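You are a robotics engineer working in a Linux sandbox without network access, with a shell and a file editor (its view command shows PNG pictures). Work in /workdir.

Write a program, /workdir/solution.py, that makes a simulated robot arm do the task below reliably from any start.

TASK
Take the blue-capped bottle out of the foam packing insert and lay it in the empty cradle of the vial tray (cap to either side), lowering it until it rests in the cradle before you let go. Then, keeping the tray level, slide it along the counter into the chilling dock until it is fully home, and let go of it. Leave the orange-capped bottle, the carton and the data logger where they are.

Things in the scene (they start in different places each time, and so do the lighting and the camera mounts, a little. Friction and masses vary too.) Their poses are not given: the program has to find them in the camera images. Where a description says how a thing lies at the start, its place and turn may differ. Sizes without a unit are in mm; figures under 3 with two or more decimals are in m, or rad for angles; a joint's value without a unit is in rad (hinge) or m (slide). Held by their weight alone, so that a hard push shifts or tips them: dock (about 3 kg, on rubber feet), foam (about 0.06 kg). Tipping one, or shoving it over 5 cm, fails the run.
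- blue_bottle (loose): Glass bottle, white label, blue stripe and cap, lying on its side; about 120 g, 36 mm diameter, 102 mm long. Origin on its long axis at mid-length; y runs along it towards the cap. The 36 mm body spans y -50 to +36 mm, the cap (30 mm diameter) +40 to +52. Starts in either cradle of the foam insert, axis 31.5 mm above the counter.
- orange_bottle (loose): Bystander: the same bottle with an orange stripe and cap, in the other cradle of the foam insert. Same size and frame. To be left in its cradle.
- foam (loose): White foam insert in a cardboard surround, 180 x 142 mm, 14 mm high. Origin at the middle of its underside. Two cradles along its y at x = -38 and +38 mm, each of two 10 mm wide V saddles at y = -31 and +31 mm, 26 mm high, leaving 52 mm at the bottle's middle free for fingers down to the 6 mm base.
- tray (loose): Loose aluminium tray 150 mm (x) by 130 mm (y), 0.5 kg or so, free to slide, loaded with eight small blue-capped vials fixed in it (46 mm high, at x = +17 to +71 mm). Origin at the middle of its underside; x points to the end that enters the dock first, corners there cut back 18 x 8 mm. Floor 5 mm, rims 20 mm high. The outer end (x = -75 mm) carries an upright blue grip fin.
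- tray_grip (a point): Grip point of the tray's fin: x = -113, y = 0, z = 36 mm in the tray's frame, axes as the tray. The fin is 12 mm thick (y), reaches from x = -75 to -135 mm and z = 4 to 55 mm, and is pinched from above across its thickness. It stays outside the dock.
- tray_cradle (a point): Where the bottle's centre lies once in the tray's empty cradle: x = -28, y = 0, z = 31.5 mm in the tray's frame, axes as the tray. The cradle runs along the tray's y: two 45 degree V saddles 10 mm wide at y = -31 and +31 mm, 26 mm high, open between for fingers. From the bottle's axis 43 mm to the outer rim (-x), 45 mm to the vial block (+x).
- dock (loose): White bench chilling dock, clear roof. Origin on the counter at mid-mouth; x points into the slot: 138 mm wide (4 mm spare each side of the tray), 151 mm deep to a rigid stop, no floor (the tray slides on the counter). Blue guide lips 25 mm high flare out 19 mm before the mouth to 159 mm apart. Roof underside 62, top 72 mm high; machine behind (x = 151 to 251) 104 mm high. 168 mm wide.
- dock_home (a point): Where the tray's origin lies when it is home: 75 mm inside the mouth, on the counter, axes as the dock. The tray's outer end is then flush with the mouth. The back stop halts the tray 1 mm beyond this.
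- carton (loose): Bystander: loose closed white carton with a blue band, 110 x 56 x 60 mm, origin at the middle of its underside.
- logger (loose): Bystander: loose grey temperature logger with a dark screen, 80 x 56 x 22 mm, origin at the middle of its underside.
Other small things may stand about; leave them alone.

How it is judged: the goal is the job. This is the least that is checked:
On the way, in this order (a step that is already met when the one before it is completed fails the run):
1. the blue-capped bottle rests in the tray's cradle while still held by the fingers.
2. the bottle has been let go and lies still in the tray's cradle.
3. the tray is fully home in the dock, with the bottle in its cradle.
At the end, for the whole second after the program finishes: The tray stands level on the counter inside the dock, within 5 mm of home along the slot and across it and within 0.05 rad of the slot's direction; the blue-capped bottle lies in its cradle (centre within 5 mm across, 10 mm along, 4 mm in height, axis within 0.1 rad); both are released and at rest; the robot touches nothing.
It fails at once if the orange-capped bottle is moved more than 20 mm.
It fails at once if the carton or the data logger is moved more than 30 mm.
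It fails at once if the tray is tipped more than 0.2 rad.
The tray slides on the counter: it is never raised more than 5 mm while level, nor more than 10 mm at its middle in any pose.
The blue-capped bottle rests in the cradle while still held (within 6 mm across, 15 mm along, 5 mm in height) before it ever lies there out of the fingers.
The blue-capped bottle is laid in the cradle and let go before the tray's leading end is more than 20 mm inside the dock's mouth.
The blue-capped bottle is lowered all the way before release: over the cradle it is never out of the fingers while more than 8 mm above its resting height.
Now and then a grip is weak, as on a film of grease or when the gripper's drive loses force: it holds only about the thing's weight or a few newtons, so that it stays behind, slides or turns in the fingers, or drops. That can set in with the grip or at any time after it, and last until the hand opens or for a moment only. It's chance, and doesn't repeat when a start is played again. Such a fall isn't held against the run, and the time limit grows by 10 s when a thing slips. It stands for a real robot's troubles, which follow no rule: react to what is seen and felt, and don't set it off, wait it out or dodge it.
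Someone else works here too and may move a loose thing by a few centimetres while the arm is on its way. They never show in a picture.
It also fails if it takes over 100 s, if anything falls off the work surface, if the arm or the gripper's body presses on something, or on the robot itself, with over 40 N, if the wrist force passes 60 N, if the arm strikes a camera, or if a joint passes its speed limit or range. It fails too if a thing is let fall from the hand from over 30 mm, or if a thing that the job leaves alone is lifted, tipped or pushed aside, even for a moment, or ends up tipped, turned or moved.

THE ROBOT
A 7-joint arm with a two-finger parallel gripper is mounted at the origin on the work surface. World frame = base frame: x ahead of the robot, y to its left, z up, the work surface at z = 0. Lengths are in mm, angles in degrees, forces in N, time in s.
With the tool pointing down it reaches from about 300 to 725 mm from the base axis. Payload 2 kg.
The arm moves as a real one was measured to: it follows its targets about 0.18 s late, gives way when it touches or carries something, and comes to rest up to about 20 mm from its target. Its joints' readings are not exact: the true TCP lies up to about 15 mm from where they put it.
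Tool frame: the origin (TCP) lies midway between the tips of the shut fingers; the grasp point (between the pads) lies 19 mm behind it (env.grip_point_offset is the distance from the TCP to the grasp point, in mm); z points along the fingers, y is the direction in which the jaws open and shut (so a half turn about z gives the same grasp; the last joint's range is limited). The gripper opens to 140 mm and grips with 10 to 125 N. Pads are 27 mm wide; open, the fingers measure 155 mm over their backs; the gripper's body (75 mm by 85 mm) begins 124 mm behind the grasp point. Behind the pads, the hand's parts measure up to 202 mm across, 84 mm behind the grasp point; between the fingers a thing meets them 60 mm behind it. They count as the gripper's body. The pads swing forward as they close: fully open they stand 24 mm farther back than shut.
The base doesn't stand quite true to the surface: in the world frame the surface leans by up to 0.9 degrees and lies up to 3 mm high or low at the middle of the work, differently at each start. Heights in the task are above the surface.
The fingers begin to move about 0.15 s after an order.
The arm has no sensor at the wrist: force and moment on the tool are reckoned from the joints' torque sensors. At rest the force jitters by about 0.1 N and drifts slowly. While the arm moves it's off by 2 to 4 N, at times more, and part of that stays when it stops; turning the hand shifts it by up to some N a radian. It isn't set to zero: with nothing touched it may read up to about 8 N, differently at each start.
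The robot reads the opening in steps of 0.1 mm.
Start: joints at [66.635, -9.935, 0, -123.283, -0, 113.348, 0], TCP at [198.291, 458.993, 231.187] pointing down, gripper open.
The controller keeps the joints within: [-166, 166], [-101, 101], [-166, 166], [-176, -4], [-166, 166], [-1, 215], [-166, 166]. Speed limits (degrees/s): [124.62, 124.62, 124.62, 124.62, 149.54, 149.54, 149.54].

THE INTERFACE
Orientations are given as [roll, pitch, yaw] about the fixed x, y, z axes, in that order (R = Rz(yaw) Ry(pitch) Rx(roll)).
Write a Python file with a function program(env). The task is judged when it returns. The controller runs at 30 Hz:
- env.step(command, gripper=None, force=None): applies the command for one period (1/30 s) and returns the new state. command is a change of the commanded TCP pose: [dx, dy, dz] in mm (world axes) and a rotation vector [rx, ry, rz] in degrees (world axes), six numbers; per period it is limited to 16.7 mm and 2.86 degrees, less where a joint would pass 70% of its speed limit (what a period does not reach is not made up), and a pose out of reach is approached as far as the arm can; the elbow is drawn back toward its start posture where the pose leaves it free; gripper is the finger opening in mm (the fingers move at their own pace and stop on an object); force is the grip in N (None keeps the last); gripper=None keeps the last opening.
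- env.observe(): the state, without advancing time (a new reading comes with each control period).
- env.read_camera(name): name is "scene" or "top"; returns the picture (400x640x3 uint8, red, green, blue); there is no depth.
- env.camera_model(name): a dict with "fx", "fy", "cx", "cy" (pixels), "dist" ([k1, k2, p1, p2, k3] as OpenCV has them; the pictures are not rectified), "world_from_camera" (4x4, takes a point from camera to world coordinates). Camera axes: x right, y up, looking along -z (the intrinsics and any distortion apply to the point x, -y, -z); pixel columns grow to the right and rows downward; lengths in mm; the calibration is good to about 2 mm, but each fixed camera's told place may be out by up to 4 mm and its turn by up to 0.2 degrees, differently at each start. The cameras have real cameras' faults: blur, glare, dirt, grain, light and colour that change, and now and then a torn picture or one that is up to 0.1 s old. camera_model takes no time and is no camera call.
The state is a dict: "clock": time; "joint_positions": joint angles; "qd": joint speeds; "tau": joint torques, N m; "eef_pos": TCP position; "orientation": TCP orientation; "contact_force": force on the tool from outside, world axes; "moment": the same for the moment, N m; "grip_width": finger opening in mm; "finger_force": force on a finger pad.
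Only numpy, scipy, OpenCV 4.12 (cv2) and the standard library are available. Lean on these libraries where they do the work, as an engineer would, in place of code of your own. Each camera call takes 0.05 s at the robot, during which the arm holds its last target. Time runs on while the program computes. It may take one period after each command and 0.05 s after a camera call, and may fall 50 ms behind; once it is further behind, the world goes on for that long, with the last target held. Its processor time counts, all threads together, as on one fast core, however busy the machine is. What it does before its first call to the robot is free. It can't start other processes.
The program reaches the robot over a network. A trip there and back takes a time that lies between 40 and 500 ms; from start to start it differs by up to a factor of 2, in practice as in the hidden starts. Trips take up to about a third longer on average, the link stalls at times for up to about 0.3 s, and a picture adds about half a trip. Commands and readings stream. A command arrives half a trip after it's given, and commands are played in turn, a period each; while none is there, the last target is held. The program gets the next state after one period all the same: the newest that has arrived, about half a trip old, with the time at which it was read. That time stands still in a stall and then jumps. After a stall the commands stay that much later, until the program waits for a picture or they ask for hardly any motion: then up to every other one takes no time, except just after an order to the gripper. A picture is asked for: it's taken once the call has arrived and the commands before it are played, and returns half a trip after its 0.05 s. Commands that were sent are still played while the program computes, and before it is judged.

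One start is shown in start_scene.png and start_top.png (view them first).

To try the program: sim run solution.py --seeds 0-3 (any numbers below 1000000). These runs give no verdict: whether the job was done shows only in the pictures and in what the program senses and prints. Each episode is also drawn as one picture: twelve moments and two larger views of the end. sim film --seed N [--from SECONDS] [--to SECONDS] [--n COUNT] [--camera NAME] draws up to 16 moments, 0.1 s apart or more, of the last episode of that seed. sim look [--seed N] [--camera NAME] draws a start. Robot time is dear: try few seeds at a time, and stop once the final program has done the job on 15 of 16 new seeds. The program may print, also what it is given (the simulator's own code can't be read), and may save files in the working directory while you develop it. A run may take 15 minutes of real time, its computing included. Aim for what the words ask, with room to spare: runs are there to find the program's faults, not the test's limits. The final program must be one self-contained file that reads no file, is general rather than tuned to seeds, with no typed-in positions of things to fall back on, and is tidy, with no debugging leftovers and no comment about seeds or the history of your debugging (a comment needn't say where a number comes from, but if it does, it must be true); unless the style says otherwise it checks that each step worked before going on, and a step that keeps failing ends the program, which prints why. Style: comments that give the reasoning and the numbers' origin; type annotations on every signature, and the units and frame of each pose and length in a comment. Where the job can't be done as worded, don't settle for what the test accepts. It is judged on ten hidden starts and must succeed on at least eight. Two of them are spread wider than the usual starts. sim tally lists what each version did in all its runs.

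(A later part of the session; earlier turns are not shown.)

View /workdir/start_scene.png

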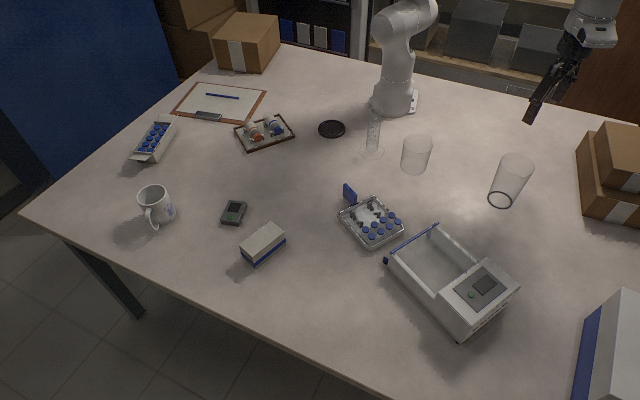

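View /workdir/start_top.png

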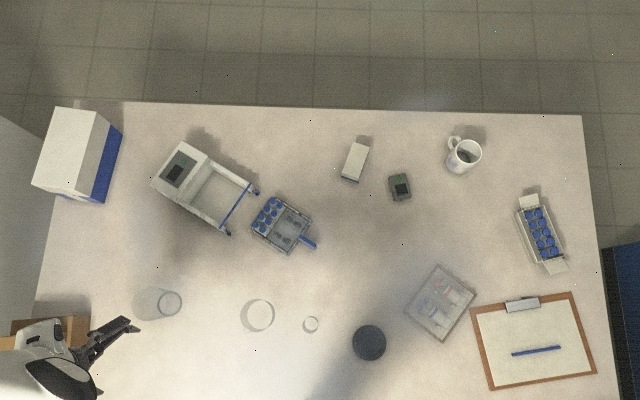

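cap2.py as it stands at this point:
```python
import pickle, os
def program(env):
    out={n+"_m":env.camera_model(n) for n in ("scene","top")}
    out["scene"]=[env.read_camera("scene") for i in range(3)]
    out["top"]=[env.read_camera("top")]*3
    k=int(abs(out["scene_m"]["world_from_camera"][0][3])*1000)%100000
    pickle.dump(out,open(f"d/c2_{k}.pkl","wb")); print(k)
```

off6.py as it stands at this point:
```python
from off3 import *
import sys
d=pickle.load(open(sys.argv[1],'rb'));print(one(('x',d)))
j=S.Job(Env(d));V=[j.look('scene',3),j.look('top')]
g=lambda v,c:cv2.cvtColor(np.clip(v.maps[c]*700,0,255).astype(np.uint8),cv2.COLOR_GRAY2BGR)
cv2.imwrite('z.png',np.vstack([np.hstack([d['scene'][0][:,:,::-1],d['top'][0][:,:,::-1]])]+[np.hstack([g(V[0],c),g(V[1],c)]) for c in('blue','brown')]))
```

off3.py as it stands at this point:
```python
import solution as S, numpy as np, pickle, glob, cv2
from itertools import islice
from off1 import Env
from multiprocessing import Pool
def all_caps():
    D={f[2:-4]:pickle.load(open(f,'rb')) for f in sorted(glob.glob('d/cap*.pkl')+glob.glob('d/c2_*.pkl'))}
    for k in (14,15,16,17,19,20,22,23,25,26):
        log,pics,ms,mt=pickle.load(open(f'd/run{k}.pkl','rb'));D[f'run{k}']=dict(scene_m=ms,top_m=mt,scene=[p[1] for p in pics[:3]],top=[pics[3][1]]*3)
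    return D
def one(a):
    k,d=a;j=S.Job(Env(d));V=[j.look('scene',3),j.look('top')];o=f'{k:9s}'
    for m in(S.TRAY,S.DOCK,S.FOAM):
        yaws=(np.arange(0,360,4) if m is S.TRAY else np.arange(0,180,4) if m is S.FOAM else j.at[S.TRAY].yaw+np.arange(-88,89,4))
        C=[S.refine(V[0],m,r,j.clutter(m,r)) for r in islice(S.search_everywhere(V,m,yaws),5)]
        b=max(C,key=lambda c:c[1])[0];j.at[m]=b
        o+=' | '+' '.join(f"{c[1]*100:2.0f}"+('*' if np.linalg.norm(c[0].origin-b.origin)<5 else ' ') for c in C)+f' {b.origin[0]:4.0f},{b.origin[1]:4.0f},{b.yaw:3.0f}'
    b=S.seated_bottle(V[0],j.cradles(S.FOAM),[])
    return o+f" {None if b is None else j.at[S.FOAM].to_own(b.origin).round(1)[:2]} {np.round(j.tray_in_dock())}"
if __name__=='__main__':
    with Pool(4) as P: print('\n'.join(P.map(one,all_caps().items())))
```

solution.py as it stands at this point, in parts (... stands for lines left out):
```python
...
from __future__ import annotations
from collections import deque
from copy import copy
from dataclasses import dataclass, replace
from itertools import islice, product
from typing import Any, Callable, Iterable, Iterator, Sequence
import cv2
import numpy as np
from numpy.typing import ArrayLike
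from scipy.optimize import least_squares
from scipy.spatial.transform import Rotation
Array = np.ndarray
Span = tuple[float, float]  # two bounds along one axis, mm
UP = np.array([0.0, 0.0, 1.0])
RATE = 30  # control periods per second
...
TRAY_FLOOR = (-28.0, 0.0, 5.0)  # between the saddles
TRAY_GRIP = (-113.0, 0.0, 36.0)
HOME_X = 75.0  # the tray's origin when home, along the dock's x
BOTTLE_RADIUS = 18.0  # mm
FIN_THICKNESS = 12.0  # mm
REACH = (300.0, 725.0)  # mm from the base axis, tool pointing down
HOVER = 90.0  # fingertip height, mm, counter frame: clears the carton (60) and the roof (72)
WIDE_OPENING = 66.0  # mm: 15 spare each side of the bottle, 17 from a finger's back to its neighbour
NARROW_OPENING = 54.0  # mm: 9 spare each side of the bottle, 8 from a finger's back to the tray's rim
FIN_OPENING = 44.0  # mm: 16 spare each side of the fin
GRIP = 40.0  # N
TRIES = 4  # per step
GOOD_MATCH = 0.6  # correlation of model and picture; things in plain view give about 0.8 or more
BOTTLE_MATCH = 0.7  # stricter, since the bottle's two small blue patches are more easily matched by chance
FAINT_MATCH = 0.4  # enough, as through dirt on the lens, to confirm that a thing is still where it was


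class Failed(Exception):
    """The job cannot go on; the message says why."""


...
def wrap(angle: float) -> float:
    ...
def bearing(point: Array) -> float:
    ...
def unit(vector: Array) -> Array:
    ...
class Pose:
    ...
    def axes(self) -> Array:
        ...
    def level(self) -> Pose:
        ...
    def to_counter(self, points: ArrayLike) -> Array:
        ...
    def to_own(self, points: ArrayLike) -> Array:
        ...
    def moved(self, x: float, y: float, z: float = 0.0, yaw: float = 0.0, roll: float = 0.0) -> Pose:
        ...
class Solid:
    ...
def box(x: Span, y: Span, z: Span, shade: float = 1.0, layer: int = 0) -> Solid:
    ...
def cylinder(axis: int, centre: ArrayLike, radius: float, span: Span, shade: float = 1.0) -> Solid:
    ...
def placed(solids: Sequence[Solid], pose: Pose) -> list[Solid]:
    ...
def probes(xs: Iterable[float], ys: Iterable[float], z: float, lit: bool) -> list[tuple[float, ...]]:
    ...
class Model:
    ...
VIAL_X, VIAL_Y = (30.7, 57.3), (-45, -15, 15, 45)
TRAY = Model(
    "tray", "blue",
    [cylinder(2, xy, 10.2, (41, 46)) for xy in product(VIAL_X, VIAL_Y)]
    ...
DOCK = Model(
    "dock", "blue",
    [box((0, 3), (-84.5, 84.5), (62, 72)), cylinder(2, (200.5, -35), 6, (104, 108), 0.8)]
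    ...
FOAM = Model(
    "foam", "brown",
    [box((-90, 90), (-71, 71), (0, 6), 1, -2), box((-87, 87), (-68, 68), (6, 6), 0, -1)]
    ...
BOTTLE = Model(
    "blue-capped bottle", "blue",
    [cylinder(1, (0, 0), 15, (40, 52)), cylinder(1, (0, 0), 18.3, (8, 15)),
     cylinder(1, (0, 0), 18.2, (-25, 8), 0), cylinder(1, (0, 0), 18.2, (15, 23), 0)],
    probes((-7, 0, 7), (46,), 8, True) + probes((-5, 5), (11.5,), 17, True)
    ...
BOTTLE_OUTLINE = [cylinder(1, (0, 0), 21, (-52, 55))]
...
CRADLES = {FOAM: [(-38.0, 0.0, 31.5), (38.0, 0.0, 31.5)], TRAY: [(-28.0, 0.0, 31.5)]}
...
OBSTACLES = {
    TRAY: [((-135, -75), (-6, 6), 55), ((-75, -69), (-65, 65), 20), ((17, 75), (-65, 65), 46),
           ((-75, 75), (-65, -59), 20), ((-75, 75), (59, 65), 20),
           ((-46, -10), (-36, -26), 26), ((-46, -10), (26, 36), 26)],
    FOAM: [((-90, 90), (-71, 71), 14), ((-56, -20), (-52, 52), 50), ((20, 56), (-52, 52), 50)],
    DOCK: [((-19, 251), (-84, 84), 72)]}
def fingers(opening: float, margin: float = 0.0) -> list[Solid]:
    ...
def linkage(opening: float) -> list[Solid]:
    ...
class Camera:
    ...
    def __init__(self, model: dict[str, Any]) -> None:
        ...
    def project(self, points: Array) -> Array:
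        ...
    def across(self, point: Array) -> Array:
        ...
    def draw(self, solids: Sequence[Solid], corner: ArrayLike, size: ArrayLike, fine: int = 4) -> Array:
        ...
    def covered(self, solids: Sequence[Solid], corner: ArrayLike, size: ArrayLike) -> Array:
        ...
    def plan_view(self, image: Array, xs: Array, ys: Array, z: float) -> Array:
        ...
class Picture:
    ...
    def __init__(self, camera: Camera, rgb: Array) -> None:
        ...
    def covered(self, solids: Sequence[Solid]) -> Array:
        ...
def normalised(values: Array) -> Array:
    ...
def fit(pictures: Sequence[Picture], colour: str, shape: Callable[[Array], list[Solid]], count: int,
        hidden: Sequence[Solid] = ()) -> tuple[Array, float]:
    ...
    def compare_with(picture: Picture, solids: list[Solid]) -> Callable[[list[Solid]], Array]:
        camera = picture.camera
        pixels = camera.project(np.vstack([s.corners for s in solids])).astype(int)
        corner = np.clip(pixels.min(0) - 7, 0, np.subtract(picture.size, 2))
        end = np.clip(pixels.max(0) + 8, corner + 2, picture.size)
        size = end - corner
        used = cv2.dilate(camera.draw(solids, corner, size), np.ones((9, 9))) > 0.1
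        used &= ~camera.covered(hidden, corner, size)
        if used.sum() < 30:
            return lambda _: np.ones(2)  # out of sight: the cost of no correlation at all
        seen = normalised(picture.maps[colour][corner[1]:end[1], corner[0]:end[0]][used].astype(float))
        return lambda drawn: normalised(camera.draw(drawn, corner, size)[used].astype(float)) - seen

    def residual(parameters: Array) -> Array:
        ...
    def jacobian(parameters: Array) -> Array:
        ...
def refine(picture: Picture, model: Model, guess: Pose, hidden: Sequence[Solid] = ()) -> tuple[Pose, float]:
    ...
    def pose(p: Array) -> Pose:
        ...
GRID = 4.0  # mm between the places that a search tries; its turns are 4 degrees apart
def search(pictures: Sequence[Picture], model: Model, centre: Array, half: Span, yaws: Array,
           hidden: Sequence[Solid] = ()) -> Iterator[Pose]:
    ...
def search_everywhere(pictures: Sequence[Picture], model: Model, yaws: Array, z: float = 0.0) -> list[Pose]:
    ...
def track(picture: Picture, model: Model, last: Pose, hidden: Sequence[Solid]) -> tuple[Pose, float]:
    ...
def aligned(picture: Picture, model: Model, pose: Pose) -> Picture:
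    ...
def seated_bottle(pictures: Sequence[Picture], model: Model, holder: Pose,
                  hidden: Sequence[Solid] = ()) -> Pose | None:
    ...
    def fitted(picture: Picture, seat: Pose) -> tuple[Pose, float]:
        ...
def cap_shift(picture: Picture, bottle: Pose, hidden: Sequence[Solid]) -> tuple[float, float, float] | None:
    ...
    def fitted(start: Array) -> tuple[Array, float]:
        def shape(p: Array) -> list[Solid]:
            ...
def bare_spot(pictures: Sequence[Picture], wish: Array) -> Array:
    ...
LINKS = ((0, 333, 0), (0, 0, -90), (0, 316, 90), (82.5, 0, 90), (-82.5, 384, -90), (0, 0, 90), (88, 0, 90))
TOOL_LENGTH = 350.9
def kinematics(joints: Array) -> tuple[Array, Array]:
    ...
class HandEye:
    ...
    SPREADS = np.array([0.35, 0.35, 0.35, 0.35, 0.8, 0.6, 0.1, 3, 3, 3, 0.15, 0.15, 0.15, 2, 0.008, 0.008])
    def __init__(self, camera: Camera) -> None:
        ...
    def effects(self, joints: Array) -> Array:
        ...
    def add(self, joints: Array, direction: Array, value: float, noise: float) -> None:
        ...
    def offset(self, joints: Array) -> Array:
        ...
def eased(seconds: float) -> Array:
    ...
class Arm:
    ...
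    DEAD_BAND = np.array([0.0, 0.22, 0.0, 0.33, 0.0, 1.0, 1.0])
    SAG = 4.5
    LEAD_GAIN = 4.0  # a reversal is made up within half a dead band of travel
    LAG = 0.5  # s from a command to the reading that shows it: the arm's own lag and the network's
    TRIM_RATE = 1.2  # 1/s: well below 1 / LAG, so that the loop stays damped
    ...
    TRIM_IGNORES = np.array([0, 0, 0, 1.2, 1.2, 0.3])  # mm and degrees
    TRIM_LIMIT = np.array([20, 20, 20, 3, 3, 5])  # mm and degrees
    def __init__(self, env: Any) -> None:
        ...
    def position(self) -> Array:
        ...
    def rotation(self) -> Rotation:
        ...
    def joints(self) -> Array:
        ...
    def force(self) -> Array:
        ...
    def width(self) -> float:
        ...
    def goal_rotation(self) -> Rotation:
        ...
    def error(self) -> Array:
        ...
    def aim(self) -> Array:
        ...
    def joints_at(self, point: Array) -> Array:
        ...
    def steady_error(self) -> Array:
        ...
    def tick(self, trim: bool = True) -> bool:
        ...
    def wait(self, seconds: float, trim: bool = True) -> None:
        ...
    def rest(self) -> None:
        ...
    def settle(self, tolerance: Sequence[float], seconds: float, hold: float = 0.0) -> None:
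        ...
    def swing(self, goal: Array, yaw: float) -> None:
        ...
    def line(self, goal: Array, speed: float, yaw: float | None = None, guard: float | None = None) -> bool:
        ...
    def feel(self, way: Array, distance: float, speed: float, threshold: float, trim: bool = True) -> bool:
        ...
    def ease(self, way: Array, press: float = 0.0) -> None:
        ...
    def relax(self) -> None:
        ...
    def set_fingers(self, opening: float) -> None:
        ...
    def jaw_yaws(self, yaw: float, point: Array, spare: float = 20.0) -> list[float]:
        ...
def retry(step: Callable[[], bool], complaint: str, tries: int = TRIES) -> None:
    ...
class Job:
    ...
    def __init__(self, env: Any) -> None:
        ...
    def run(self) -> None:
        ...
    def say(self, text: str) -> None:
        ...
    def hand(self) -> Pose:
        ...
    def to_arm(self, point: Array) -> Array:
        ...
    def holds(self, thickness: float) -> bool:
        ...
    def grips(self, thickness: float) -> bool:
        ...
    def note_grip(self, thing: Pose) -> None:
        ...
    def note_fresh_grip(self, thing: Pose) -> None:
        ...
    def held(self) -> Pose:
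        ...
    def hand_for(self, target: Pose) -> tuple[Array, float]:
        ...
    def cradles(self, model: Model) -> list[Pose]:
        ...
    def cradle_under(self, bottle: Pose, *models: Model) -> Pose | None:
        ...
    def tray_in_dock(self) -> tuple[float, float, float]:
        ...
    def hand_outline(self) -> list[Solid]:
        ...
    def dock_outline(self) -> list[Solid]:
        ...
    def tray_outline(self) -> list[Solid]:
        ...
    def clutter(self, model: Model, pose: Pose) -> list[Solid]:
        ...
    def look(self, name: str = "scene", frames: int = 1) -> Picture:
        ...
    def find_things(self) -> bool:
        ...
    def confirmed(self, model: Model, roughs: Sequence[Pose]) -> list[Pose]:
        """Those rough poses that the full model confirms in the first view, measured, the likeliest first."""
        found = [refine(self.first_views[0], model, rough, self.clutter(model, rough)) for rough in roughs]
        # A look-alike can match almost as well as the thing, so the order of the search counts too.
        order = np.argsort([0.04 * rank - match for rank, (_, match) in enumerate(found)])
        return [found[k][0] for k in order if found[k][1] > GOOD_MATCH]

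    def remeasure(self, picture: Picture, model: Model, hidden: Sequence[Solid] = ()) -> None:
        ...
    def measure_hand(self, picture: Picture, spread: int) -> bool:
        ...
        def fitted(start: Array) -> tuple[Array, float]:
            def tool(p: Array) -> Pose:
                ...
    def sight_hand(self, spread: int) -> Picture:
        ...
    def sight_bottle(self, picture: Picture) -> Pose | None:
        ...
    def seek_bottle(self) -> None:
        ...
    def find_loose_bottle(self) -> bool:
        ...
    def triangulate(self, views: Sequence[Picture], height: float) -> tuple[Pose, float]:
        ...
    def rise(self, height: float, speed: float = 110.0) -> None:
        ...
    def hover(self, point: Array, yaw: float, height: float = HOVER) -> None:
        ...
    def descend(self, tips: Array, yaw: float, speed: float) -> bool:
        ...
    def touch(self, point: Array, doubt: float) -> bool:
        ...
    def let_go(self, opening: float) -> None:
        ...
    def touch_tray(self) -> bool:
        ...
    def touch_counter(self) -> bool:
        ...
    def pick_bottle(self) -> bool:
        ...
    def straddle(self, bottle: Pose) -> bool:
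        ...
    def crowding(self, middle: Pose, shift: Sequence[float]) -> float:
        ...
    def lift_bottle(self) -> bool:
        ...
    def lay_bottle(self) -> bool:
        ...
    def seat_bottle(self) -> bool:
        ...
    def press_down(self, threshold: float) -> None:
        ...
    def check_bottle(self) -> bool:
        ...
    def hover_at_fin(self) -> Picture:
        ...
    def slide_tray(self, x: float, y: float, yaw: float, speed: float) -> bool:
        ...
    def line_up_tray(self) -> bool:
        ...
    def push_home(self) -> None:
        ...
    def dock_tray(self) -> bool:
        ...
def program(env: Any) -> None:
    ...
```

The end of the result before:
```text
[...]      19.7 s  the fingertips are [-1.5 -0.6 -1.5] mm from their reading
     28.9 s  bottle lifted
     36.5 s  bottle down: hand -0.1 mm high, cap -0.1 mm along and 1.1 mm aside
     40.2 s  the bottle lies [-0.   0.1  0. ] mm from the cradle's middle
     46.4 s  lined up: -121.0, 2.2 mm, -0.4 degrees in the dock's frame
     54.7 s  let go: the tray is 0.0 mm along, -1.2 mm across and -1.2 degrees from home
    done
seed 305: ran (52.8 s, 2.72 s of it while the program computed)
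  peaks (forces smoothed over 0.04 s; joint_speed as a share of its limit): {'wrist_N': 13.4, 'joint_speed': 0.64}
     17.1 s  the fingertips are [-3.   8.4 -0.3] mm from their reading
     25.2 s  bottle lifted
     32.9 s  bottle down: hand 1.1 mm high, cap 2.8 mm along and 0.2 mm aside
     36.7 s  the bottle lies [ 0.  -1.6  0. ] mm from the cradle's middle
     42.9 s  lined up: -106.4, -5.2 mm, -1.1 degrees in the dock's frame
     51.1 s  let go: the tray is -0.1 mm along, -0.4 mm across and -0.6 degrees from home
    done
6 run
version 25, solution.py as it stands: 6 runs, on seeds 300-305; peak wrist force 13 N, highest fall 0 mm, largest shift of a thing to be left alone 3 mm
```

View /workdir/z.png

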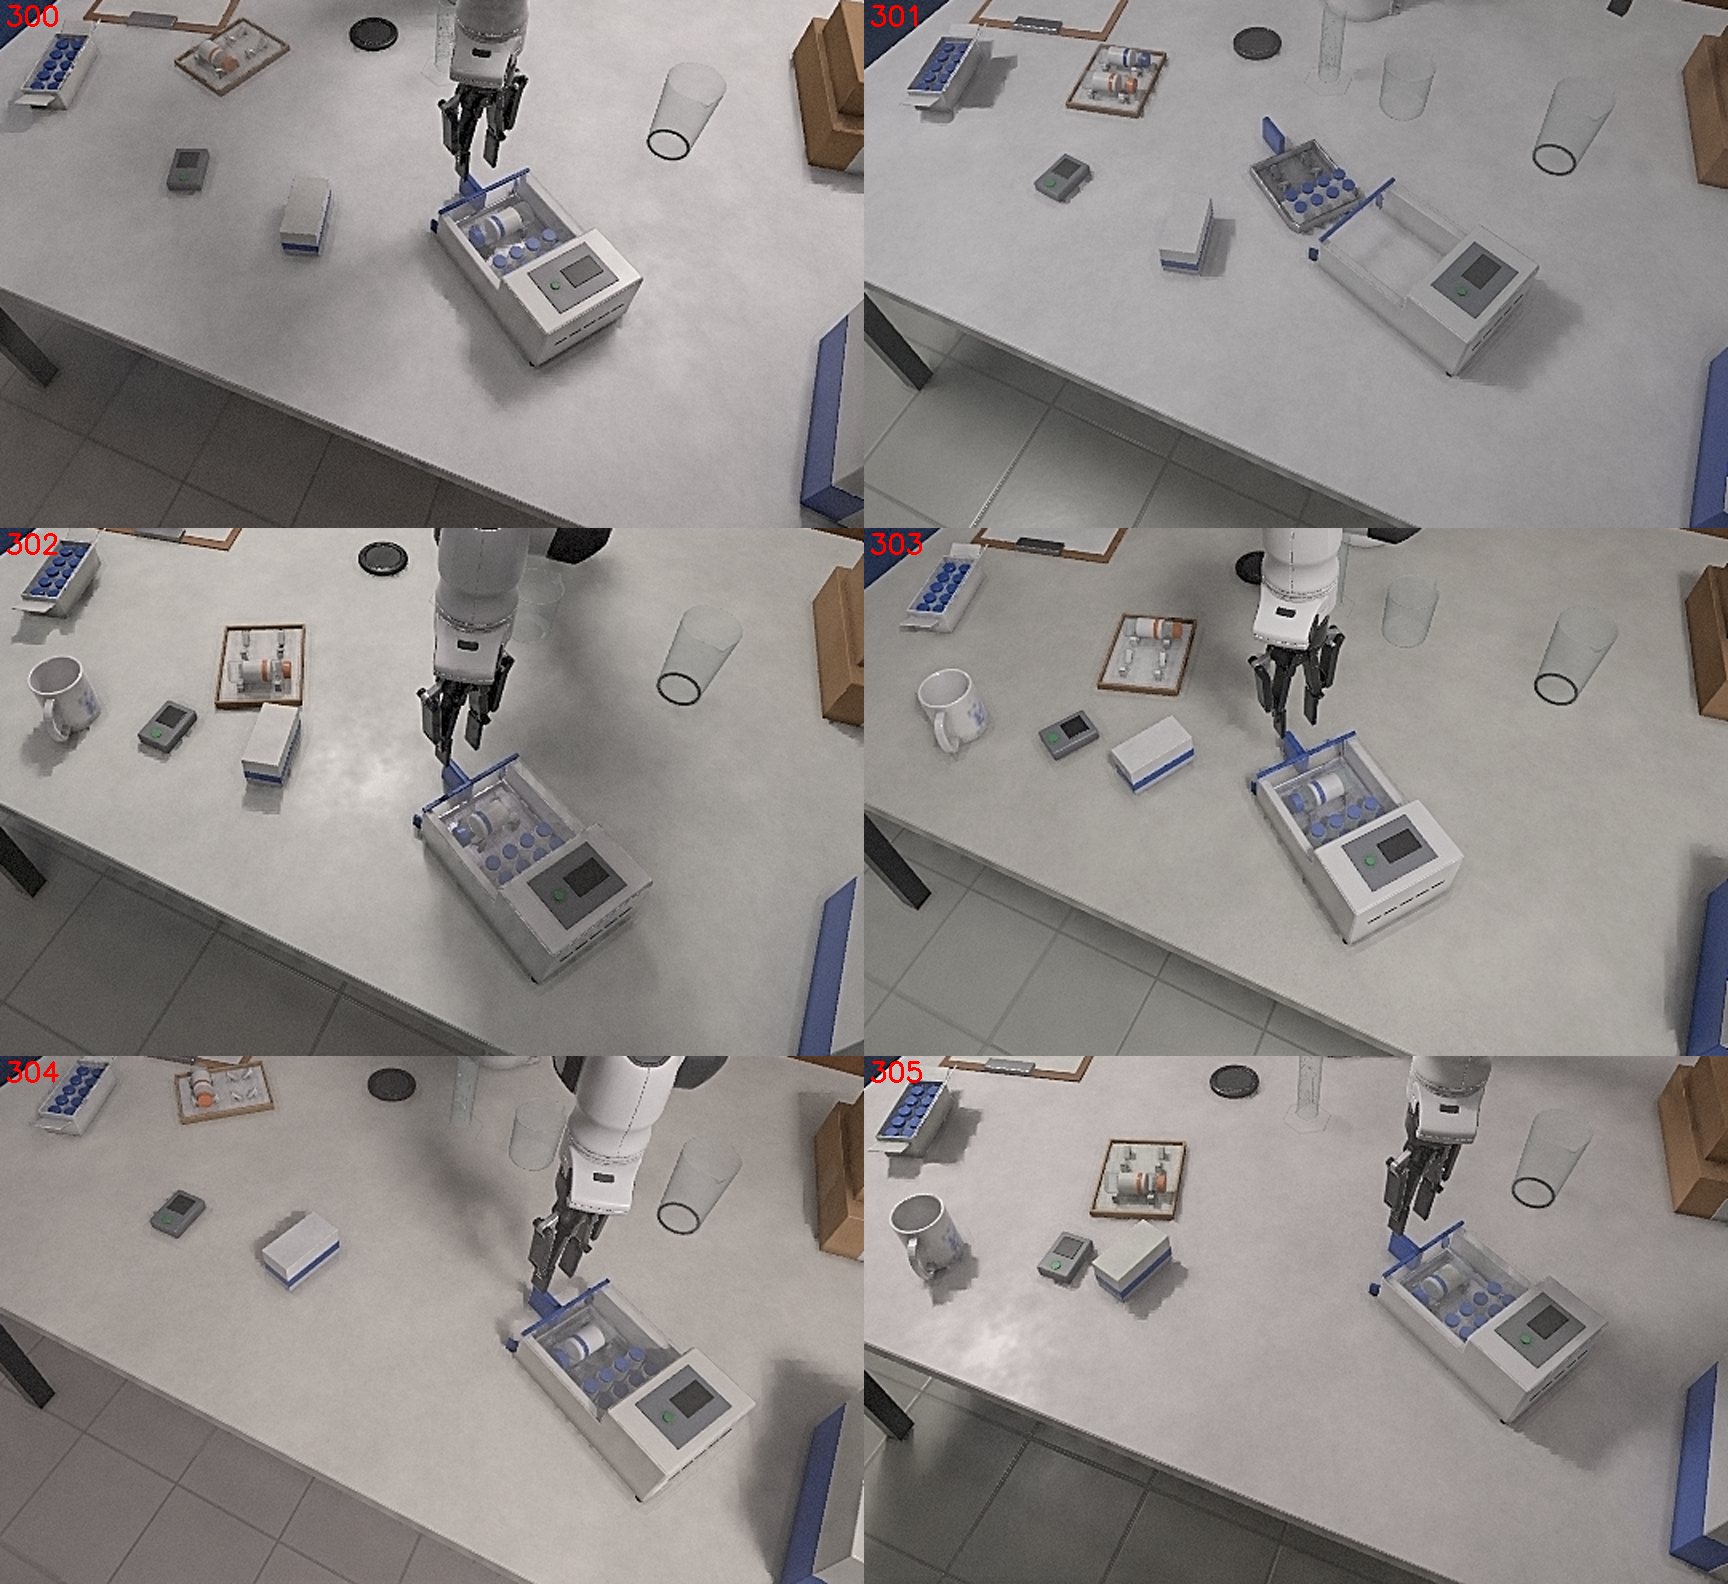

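```bash
cd /workdir && export OMP_NUM_THREADS=1; sim run cap2.py --seeds 301 | tail -2; f=$(ls -t d/c2_* | head -1); echo $f; python3 off6.py $f
```

View /workdir/z.png

```text
    52998
1 run
d/c2_52998.pkl
Traceback (most recent call last):
  File "/workdir/off6.py", line 3, in <module>
    d=pickle.load(open(sys.argv[1],'rb'));print(one(('x',d)))
                                                ~~~^^^^^^^^^
  File "/workdir/off3.py", line 17, in one
    b=S.seated_bottle(V[0],j.cradles(S.FOAM),[])
  File "/workdir/solution.py", line 377, in seated_bottle
    views = [pictures[0]] + [aligned(picture, model, holder) for picture in pictures[1:]]
             ~~~~~~~~^^^
TypeError: 'Picture' object is not subscriptable
```

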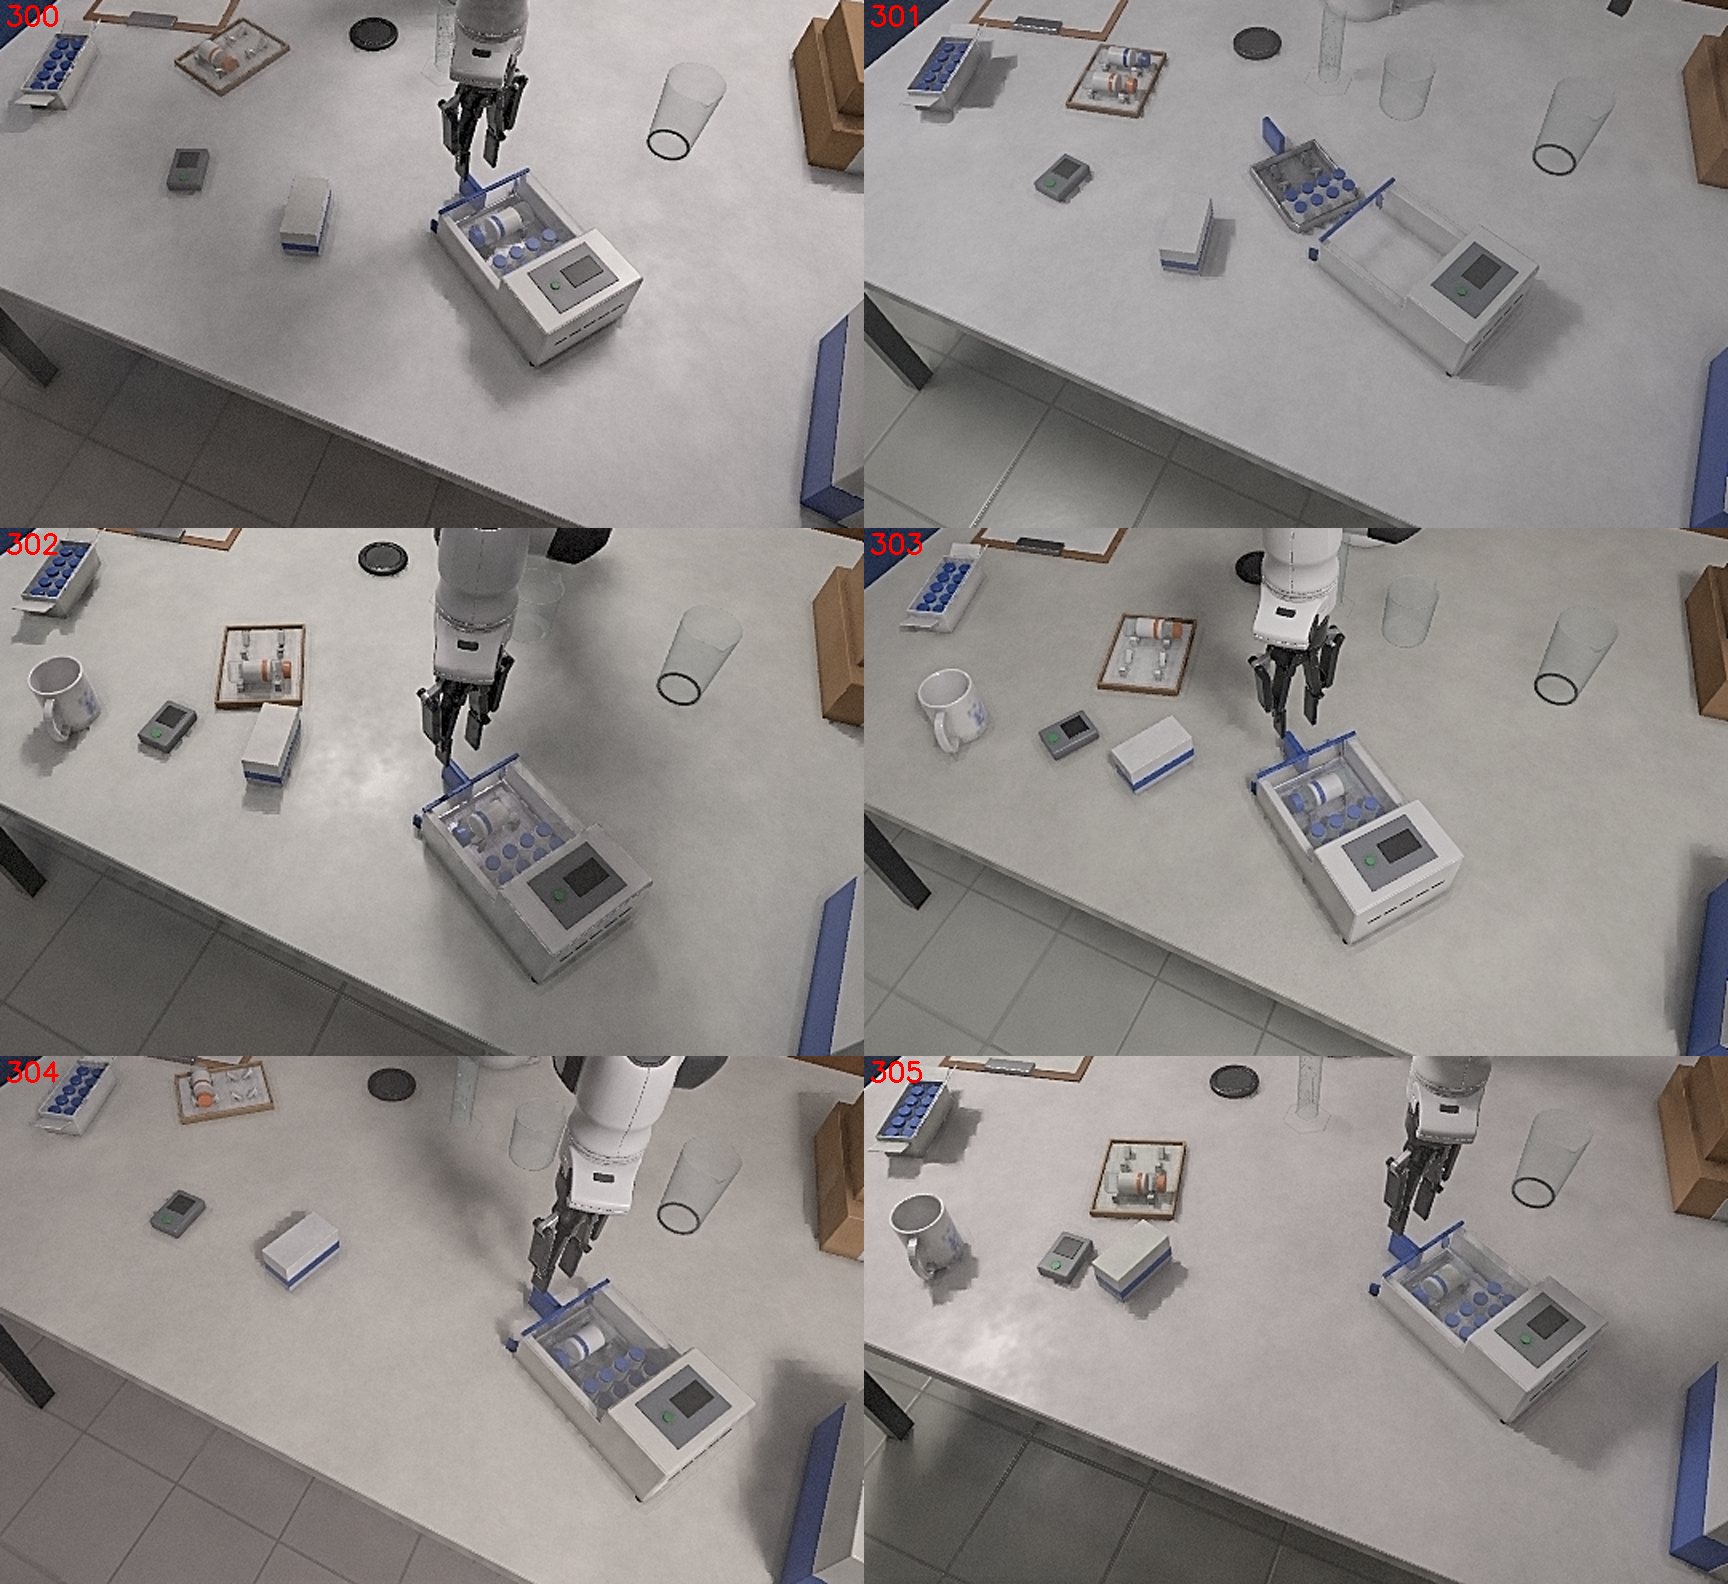

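```bash
cd /workdir && export OMP_NUM_THREADS=1; sed -i 's/S.seated_bottle(V\[0\],j.cradles(S.FOAM),\[\])/S.seated_bottle(V,S.FOAM,j.at[S.FOAM])/' off3.py; python3 off6.py d/c2_52998.pkl
```

View /workdir/z.png

```text
x         | 94* 53  41  70   548,  80, 52 | 95* 66  64  20   606, 183, 67 | 50  29  76* 39   258,-528, 12 None [-118.   14.  -15.]
```

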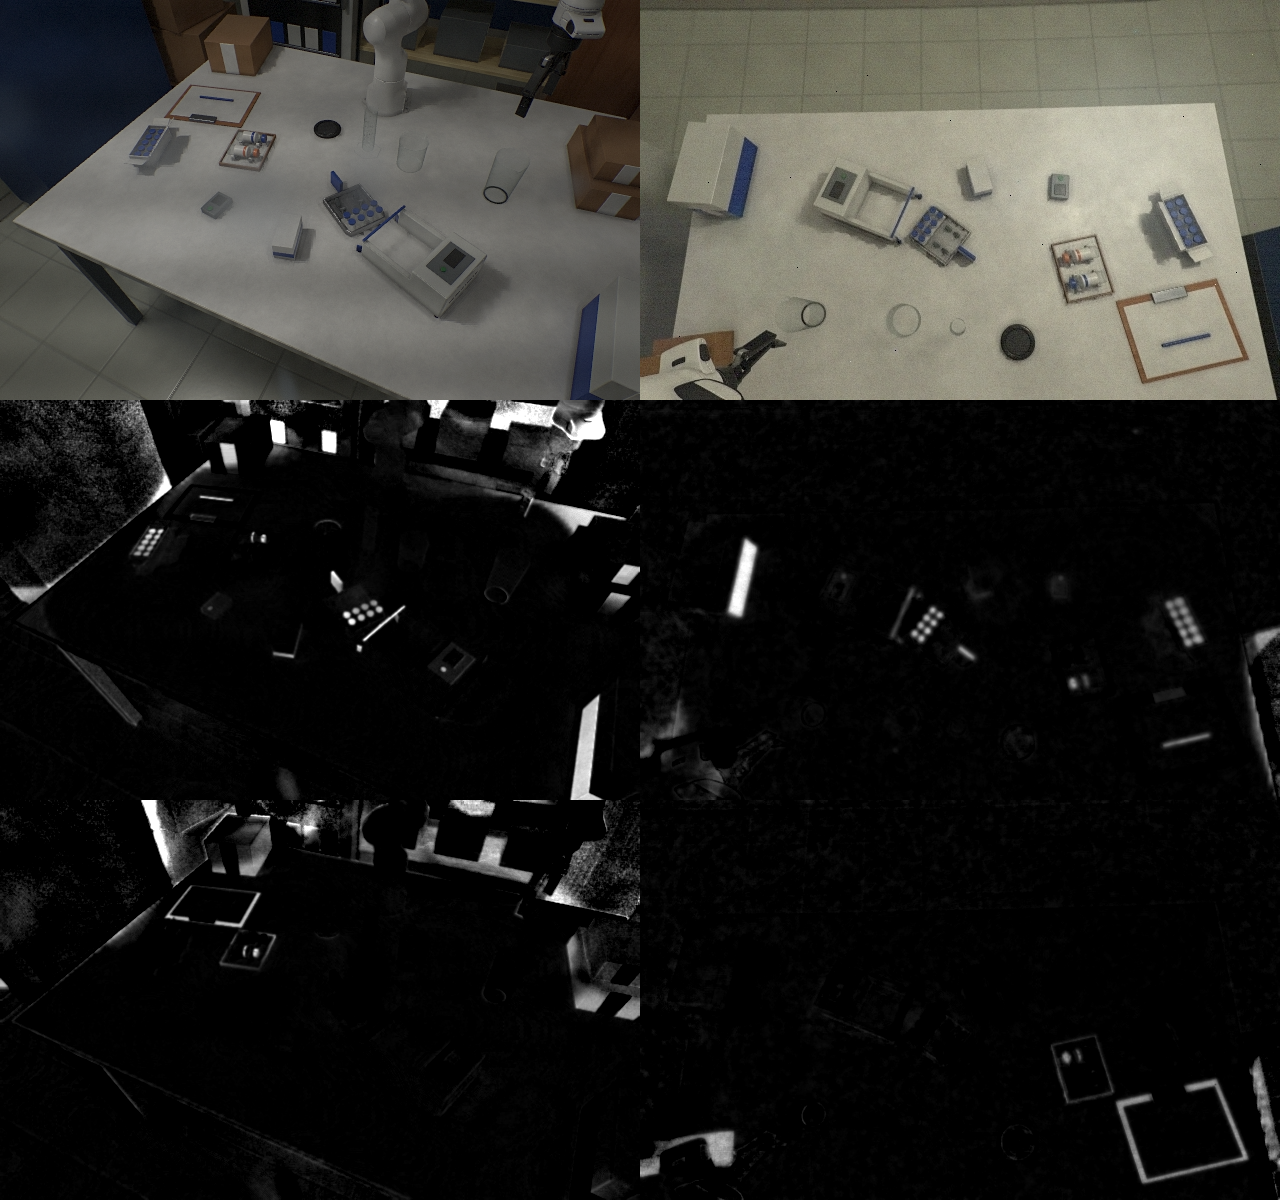

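```bash
cd /workdir && export OMP_NUM_THREADS=1; sim run cap2.py --seeds 400-449 | grep -v "peaks\|printed\|drawn" | paste - - | awk '{print $2,$NF}' | tr '\n' ';' | tee d/map400.txt; echo
cat > off9.py <<'E'
from off3 import *
import copy,sys
# truth: wide candidate pool, verified; then rank of the truth under variants of the search map
def var(V,f):
    o=[]
    for v in V:
        c=copy.copy(v);c.maps={k:f(m).astype(np.float32) for k,m in v.maps.items()};o.append(c)
    return o
VAR={'now':lambda m:m,'tanh.1':lambda m:.2*np.tanh(m/.1),'tanh.2':lambda m:.3*np.tanh(m/.2),'sqrt':lambda m:.4*np.sqrt(m+.01)-.04,
 'norm':lambda m:.3*m/(cv2.dilate(cv2.GaussianBlur(m,(0,0),.8),np.ones((7,7)))+.06)}
def ev(V,m,y,n=8): return list(islice(S.search(V,m,np.array([470.,0,0]),(320,680),y),n))
def one(a):
    k,d=a;j=S.Job(Env(d));V=j.first_views=[j.look('scene',3),j.look('top')];W={n:var(V,f) for n,f in VAR.items()};o=f'{k:9s}';R=[]
    for m in(S.TRAY,S.DOCK,S.FOAM):
        y=(np.arange(0,360,4) if m is S.TRAY else np.arange(0,180,4) if m is S.FOAM else j.at[S.TRAY].yaw+np.arange(-88,89,4))
        C={n:(ev(w,m,y) if m is not S.DOCK else list(islice(S.search(w,m,j.at[S.TRAY].to_counter([150,0,0]),(120,120),y),8))) for n,w in W.items()}
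        pool=C['now'][:2]+C['norm'][:2]+C['tanh.1'][:1]
        t,mt=max((S.refine(V[0],m,r,j.clutter(m,r)) for r in pool),key=lambda c:c[1]);j.at[m]=t
        rk=[next((i for i,r in enumerate(c) if np.linalg.norm(r.origin-t.origin)<9 and abs((r.yaw-t.yaw+90)%180-90)<7),9) for c in C.values()]
        o+=f' | {mt:.2f} '+''.join(map(str,rk));R.append(rk+[mt])
    b=S.seated_bottle(V,S.FOAM,j.at[S.FOAM])
    return o+f" {b is not None} {np.round(j.tray_in_dock())}",np.array(R),b is not None
if __name__=='__main__':
    with Pool(4) as P: r=P.map(one,all_caps().items())
    print(len(r),list(VAR))
    for o,R,b in r:
        if R[:,:-1].max()>0 or R[:,-1].min()<.84 or not b: print(o)
E
time python3 off9.py
```

```text
400: 45773;401: 45835;402: 23234;403: 23488;404: 99179;405: 4025;406: 29467;407: 15244;408: 16095;409: 34624;410: 8945;411: 33215;412: 42923;413: 12250;414: 50140;415: 21490;416: 46053;417: 54300;418: 11245;419: 22627;420: 30385;421: 21781;422: 11415;423: 32784;424: 21818;425: 29985;426: 42455;427: 52419;428: 15955;429: 17867;430: 35425;431: 13979;432: 23048;433: 31040;434: 43746;435: 23346;436: 5488;437: 11631;438: 21619;439: 31520;440: 31170;441: 31208;442: 18919;443: 22987;444: 22012;445: 22393;446: 37710;447: 31552;448: 17336;449: 30715;run run;
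104 ['now', 'tanh.1', 'tanh.2', 'sqrt', 'norm']
c2_21151  | 0.97 00000 | 0.95 00990 | 0.93 00000 True [-133.  -20.   14.]
c2_21619  | 0.95 09900 | 0.95 00000 | 0.96 00000 True [-116.   21.    7.]
c2_22987  | 0.94 00000 | 0.91 00000 | 0.76 00000 True [-128.   21.    9.]
c2_23384  | 0.95 00000 | 0.96 00000 | 0.94 10000 True [-123.   16.   -9.]
c2_31040  | 0.72 00000 | 0.74 00000 | 0.96 00000 True [-121.  -29.   -0.]
c2_31520  | 0.92 00000 | 0.94 99999 | 0.97 00000 True [-126.   21.    4.]
c2_35100  | 0.90 00000 | 0.84 00000 | 0.97 00000 True [-132.   21.   -6.]
c2_52998  | 0.94 00000 | 0.95 00000 | 0.50 00000 True [-118.   14.  -15.]
c2_5488   | 0.97 00000 | 0.96 00000 | 0.84 00000 True [-116.   27.    0.]
c2_7610   | 0.92 00000 | 0.90 09000 | 0.95 00000 True [-119.  -31.  -11.]
cap9      | 0.95 09000 | 0.90 00000 | 0.98 00000 True [-122.   24.   13.]
run16     | 0.78 00000 | 0.93 00000 | 0.95 00000 True [-128.  -27.   14.]

real	2m28.425s
user	8m45.200s
sys	0m11.627s
```

```bash
cd /workdir && export OMP_NUM_THREADS=1; cat > off10.py <<'E'
from off3 import *
D=all_caps();I=[]
for k,m in(('c2_52998',S.FOAM),('c2_22987',S.FOAM),('c2_5488',S.FOAM),('c2_31520',S.DOCK),('c2_31040',S.TRAY),('c2_31040',S.DOCK)):
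    d=D[k];j=S.Job(Env(d));V=j.first_views=[j.look('scene',3),j.look('top')]
    T=j.at[S.TRAY]=j.confirmed(S.TRAY,S.search_everywhere(V,S.TRAY,np.arange(0,360,4)))[0]
    r=T if m is S.TRAY else S.search_everywhere(V,m,np.arange(0,180,4))[0] if m is S.FOAM else next(S.search(V,m,T.to_counter([150,0,0]),(120,120),T.yaw+np.arange(-88,89,4)))
    p,mt=S.refine(V[0],m,r,j.clutter(m,r));print(k,m.name,round(mt,2),r.to_own(p.origin).round(1),round(p.yaw-r.yaw,1))
    c=V[0].camera;co=c.project(p.origin)[0].astype(int)-[60,50];sl=np.s_[co[1]:co[1]+90,co[0]:co[0]+120]
    M=V[0].maps[m.colour][sl];dr=c.draw(S.placed(m.solids,p),co,(120,90));h=c.covered(j.clutter(m,p),co,(120,90))
    I.append(cv2.resize(np.vstack([np.clip(d['scene'][0][sl][:,:,::-1]*1.4,0,255),np.clip(np.dstack([h*90,dr*200,M*900]),0,255)]).astype(np.uint8),None,fx=3,fy=3,interpolation=cv2.INTER_NEAREST))
cv2.imwrite('z.png',np.vstack([np.hstack(I[:3]),np.hstack(I[3:])]))
E
python3 off10.py
```

View /workdir/z.png

```text
c2_52998 foam 0.5 [-0.9 -0.2  0. ] -0.8
c2_22987 foam 0.76 [3.5 5.  0. ] -0.2
c2_5488 foam 0.84 [0.7 6.6 0. ] 0.4
c2_31520 dock 0.94 [-1.5 10.1  0. ] 0.3
c2_31040 tray 0.72 [-0.  0.  0.] -0.0
c2_31040 dock 0.74 [-1.1 -1.2  0. ] 0.0
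```

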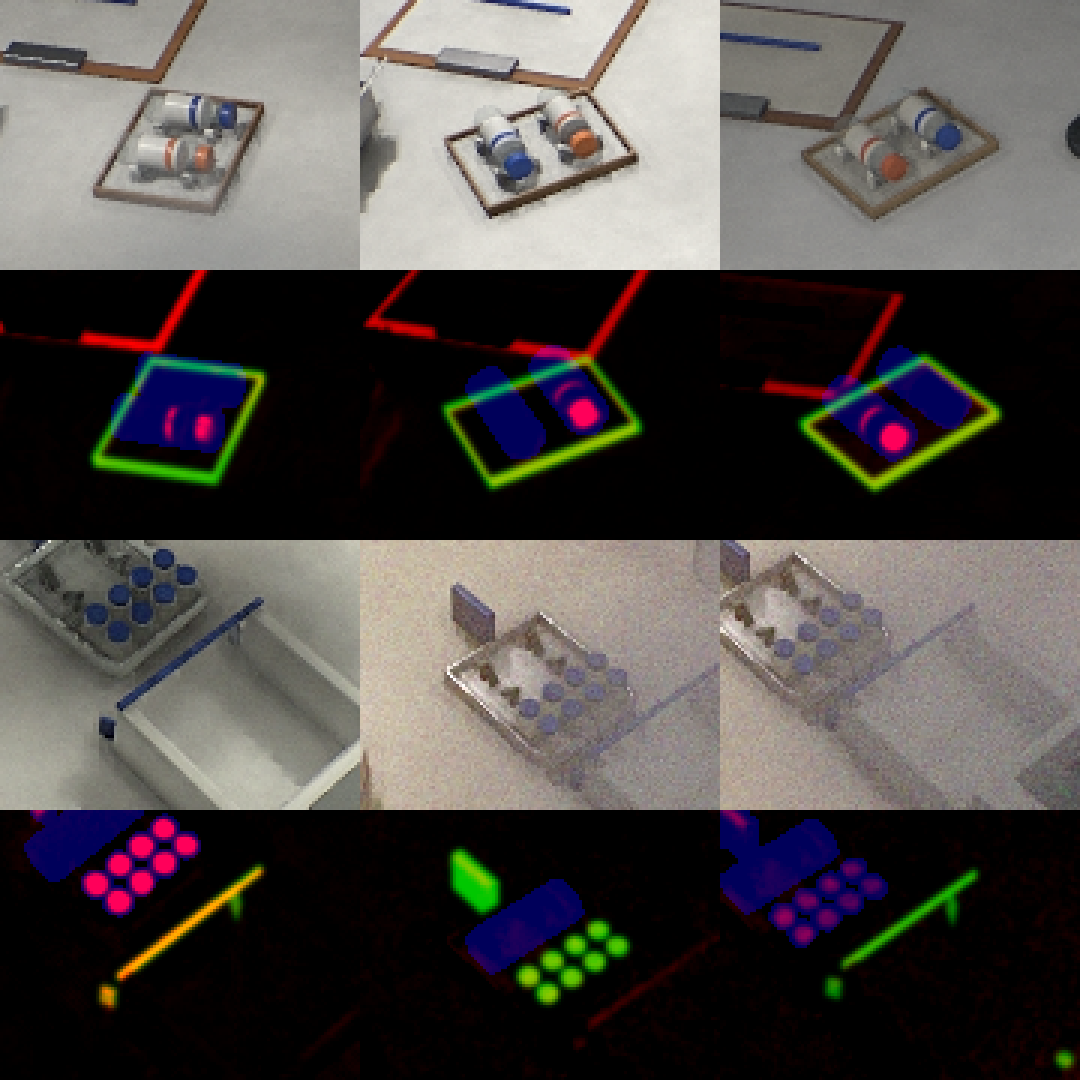

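```bash
cd /workdir && export OMP_NUM_THREADS=1; cp solution.py v5.py; cat > p15.py <<'E'
s=open('solution.py').read()
def R(a,b):
    global s
    assert s.count(a)==1,(s.count(a),a)
    s=s.replace(a,b)
R('''        used = cv2.dilate(camera.draw(solids, corner, size), np.ones((9, 9))) > 0.1
        used &= ~camera.covered(hidden, corner, size)
''','''        expected = camera.draw(solids, corner, size)
        used = (cv2.dilate(expected, np.ones((9, 9))) > 0.1) & ~camera.covered(hidden, corner, size)
''')
R('''        seen = normalised(picture.maps[colour][corner[1]:end[1], corner[0]:end[0]][used].astype(float))
''','''        seen = picture.maps[colour][corner[1]:end[1], corner[0]:end[0]][used].astype(float)
        # Cap the colour at the strength it has on the shape, or a vivid neighbour would outweigh a pale thing.
        on_shape = seen[expected[used] >= np.percentile(expected[used], 85)]
        seen = normalised(np.minimum(seen, 1.2 * np.percentile(on_shape, 80) + 0.01))
''')
R('''        # A look-alike can match almost as well as the thing, so the order of the search counts too.
        order = np.argsort([0.04 * rank - match for rank, (_, match) in enumerate(found)])
        return [found[k][0] for k in order if found[k][1] > GOOD_MATCH]''','''        # A look-alike can match as well as a thing seen through dirt, so the order of the search,
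        # in which both cameras had a say, counts too.
        order = np.argsort([0.1 * rank - match for rank, (_, match) in enumerate(found)])
        return [found[k][0] for k in order if found[k][1] > FAINT_MATCH]''')
R("to confirm that a thing is still where it was","to confirm a place that is known otherwise")
open('solution.py','w').write(s)
E
python3 p15.py; cat > off11.py <<'E'
from off3 import *
import io,contextlib,v5
def run(M,d):
    j=M.Job(Env(d))
    with contextlib.redirect_stdout(io.StringIO()): ok=j.find_things()
    if not ok: return None
    V=j.first_views;r=[]
    for m in(M.TRAY,M.DOCK,M.FOAM,M.BOTTLE):
        p=j.at[m];r.append([*p.origin[:2],p.yaw,M.refine(V[0],m,p,j.clutter(m,p) if m is not M.BOTTLE else [])[1]])
    return np.array(r),M.seated_bottle(V,M.TRAY,j.at[M.TRAY]) is not None
def one(a): return a[0],run(v5,a[1]),run(S,a[1])
if __name__=='__main__':
    np.set_printoptions(precision=2,suppress=True)
    with Pool(4) as P: r=P.map(one,all_caps().items())
    print('old fail',[k for k,a,b in r if a is None],'new fail',[k for k,a,b in r if b is None],'ghost',[k for k,a,b in r if b and b[1]])
    K=[k for k,a,b in r if a and b];A=np.array([a[0] for k,a,b in r if a and b]);B=np.array([b[0] for k,a,b in r if a and b])
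    D=B-A;print('mean',D.mean(0),'sd',D.std(0),'max',abs(D).max(0),sep='\n');print([K[i] for i in abs(D[:,:,:2]).max(2).argmax(0)])
    print(np.sort(A[:,:,3],0)[:4].T,np.sort(np.array([b[0][:,3] for k,a,b in r if b]),0)[:4].T,sep='\n')
E
time python3 off11.py
```

```text
old fail ['c2_52998'] new fail [] ghost []
mean
[[-0.   -0.   -0.    0.  ]
 [-0.01  0.01 -0.    0.  ]
 [ 0.   -0.    0.01  0.  ]
 [ 0.01  0.01  0.01  0.  ]]
sd
[[0.03 0.04 0.03 0.  ]
 [0.13 0.08 0.03 0.  ]
 [0.06 0.02 0.04 0.  ]
 [0.06 0.05 0.04 0.  ]]
max
[[0.21 0.34 0.29 0.01]
 [0.72 0.52 0.13 0.02]
 [0.43 0.16 0.27 0.01]
 [0.45 0.27 0.27 0.01]]
['c2_38922', 'c2_33215', 'cap2', 'cap2']
[[0.72 0.78 0.84 0.86]
 [0.74 0.84 0.84 0.89]
 [0.78 0.84 0.85 0.87]
 [0.65 0.67 0.73 0.78]]
[[0.72 0.78 0.84 0.86]
 [0.74 0.84 0.85 0.89]
 [0.7  0.79 0.84 0.85]
 [0.66 0.66 0.72 0.78]]

real	2m26.611s
user	8m37.328s
sys	0m5.864s
```

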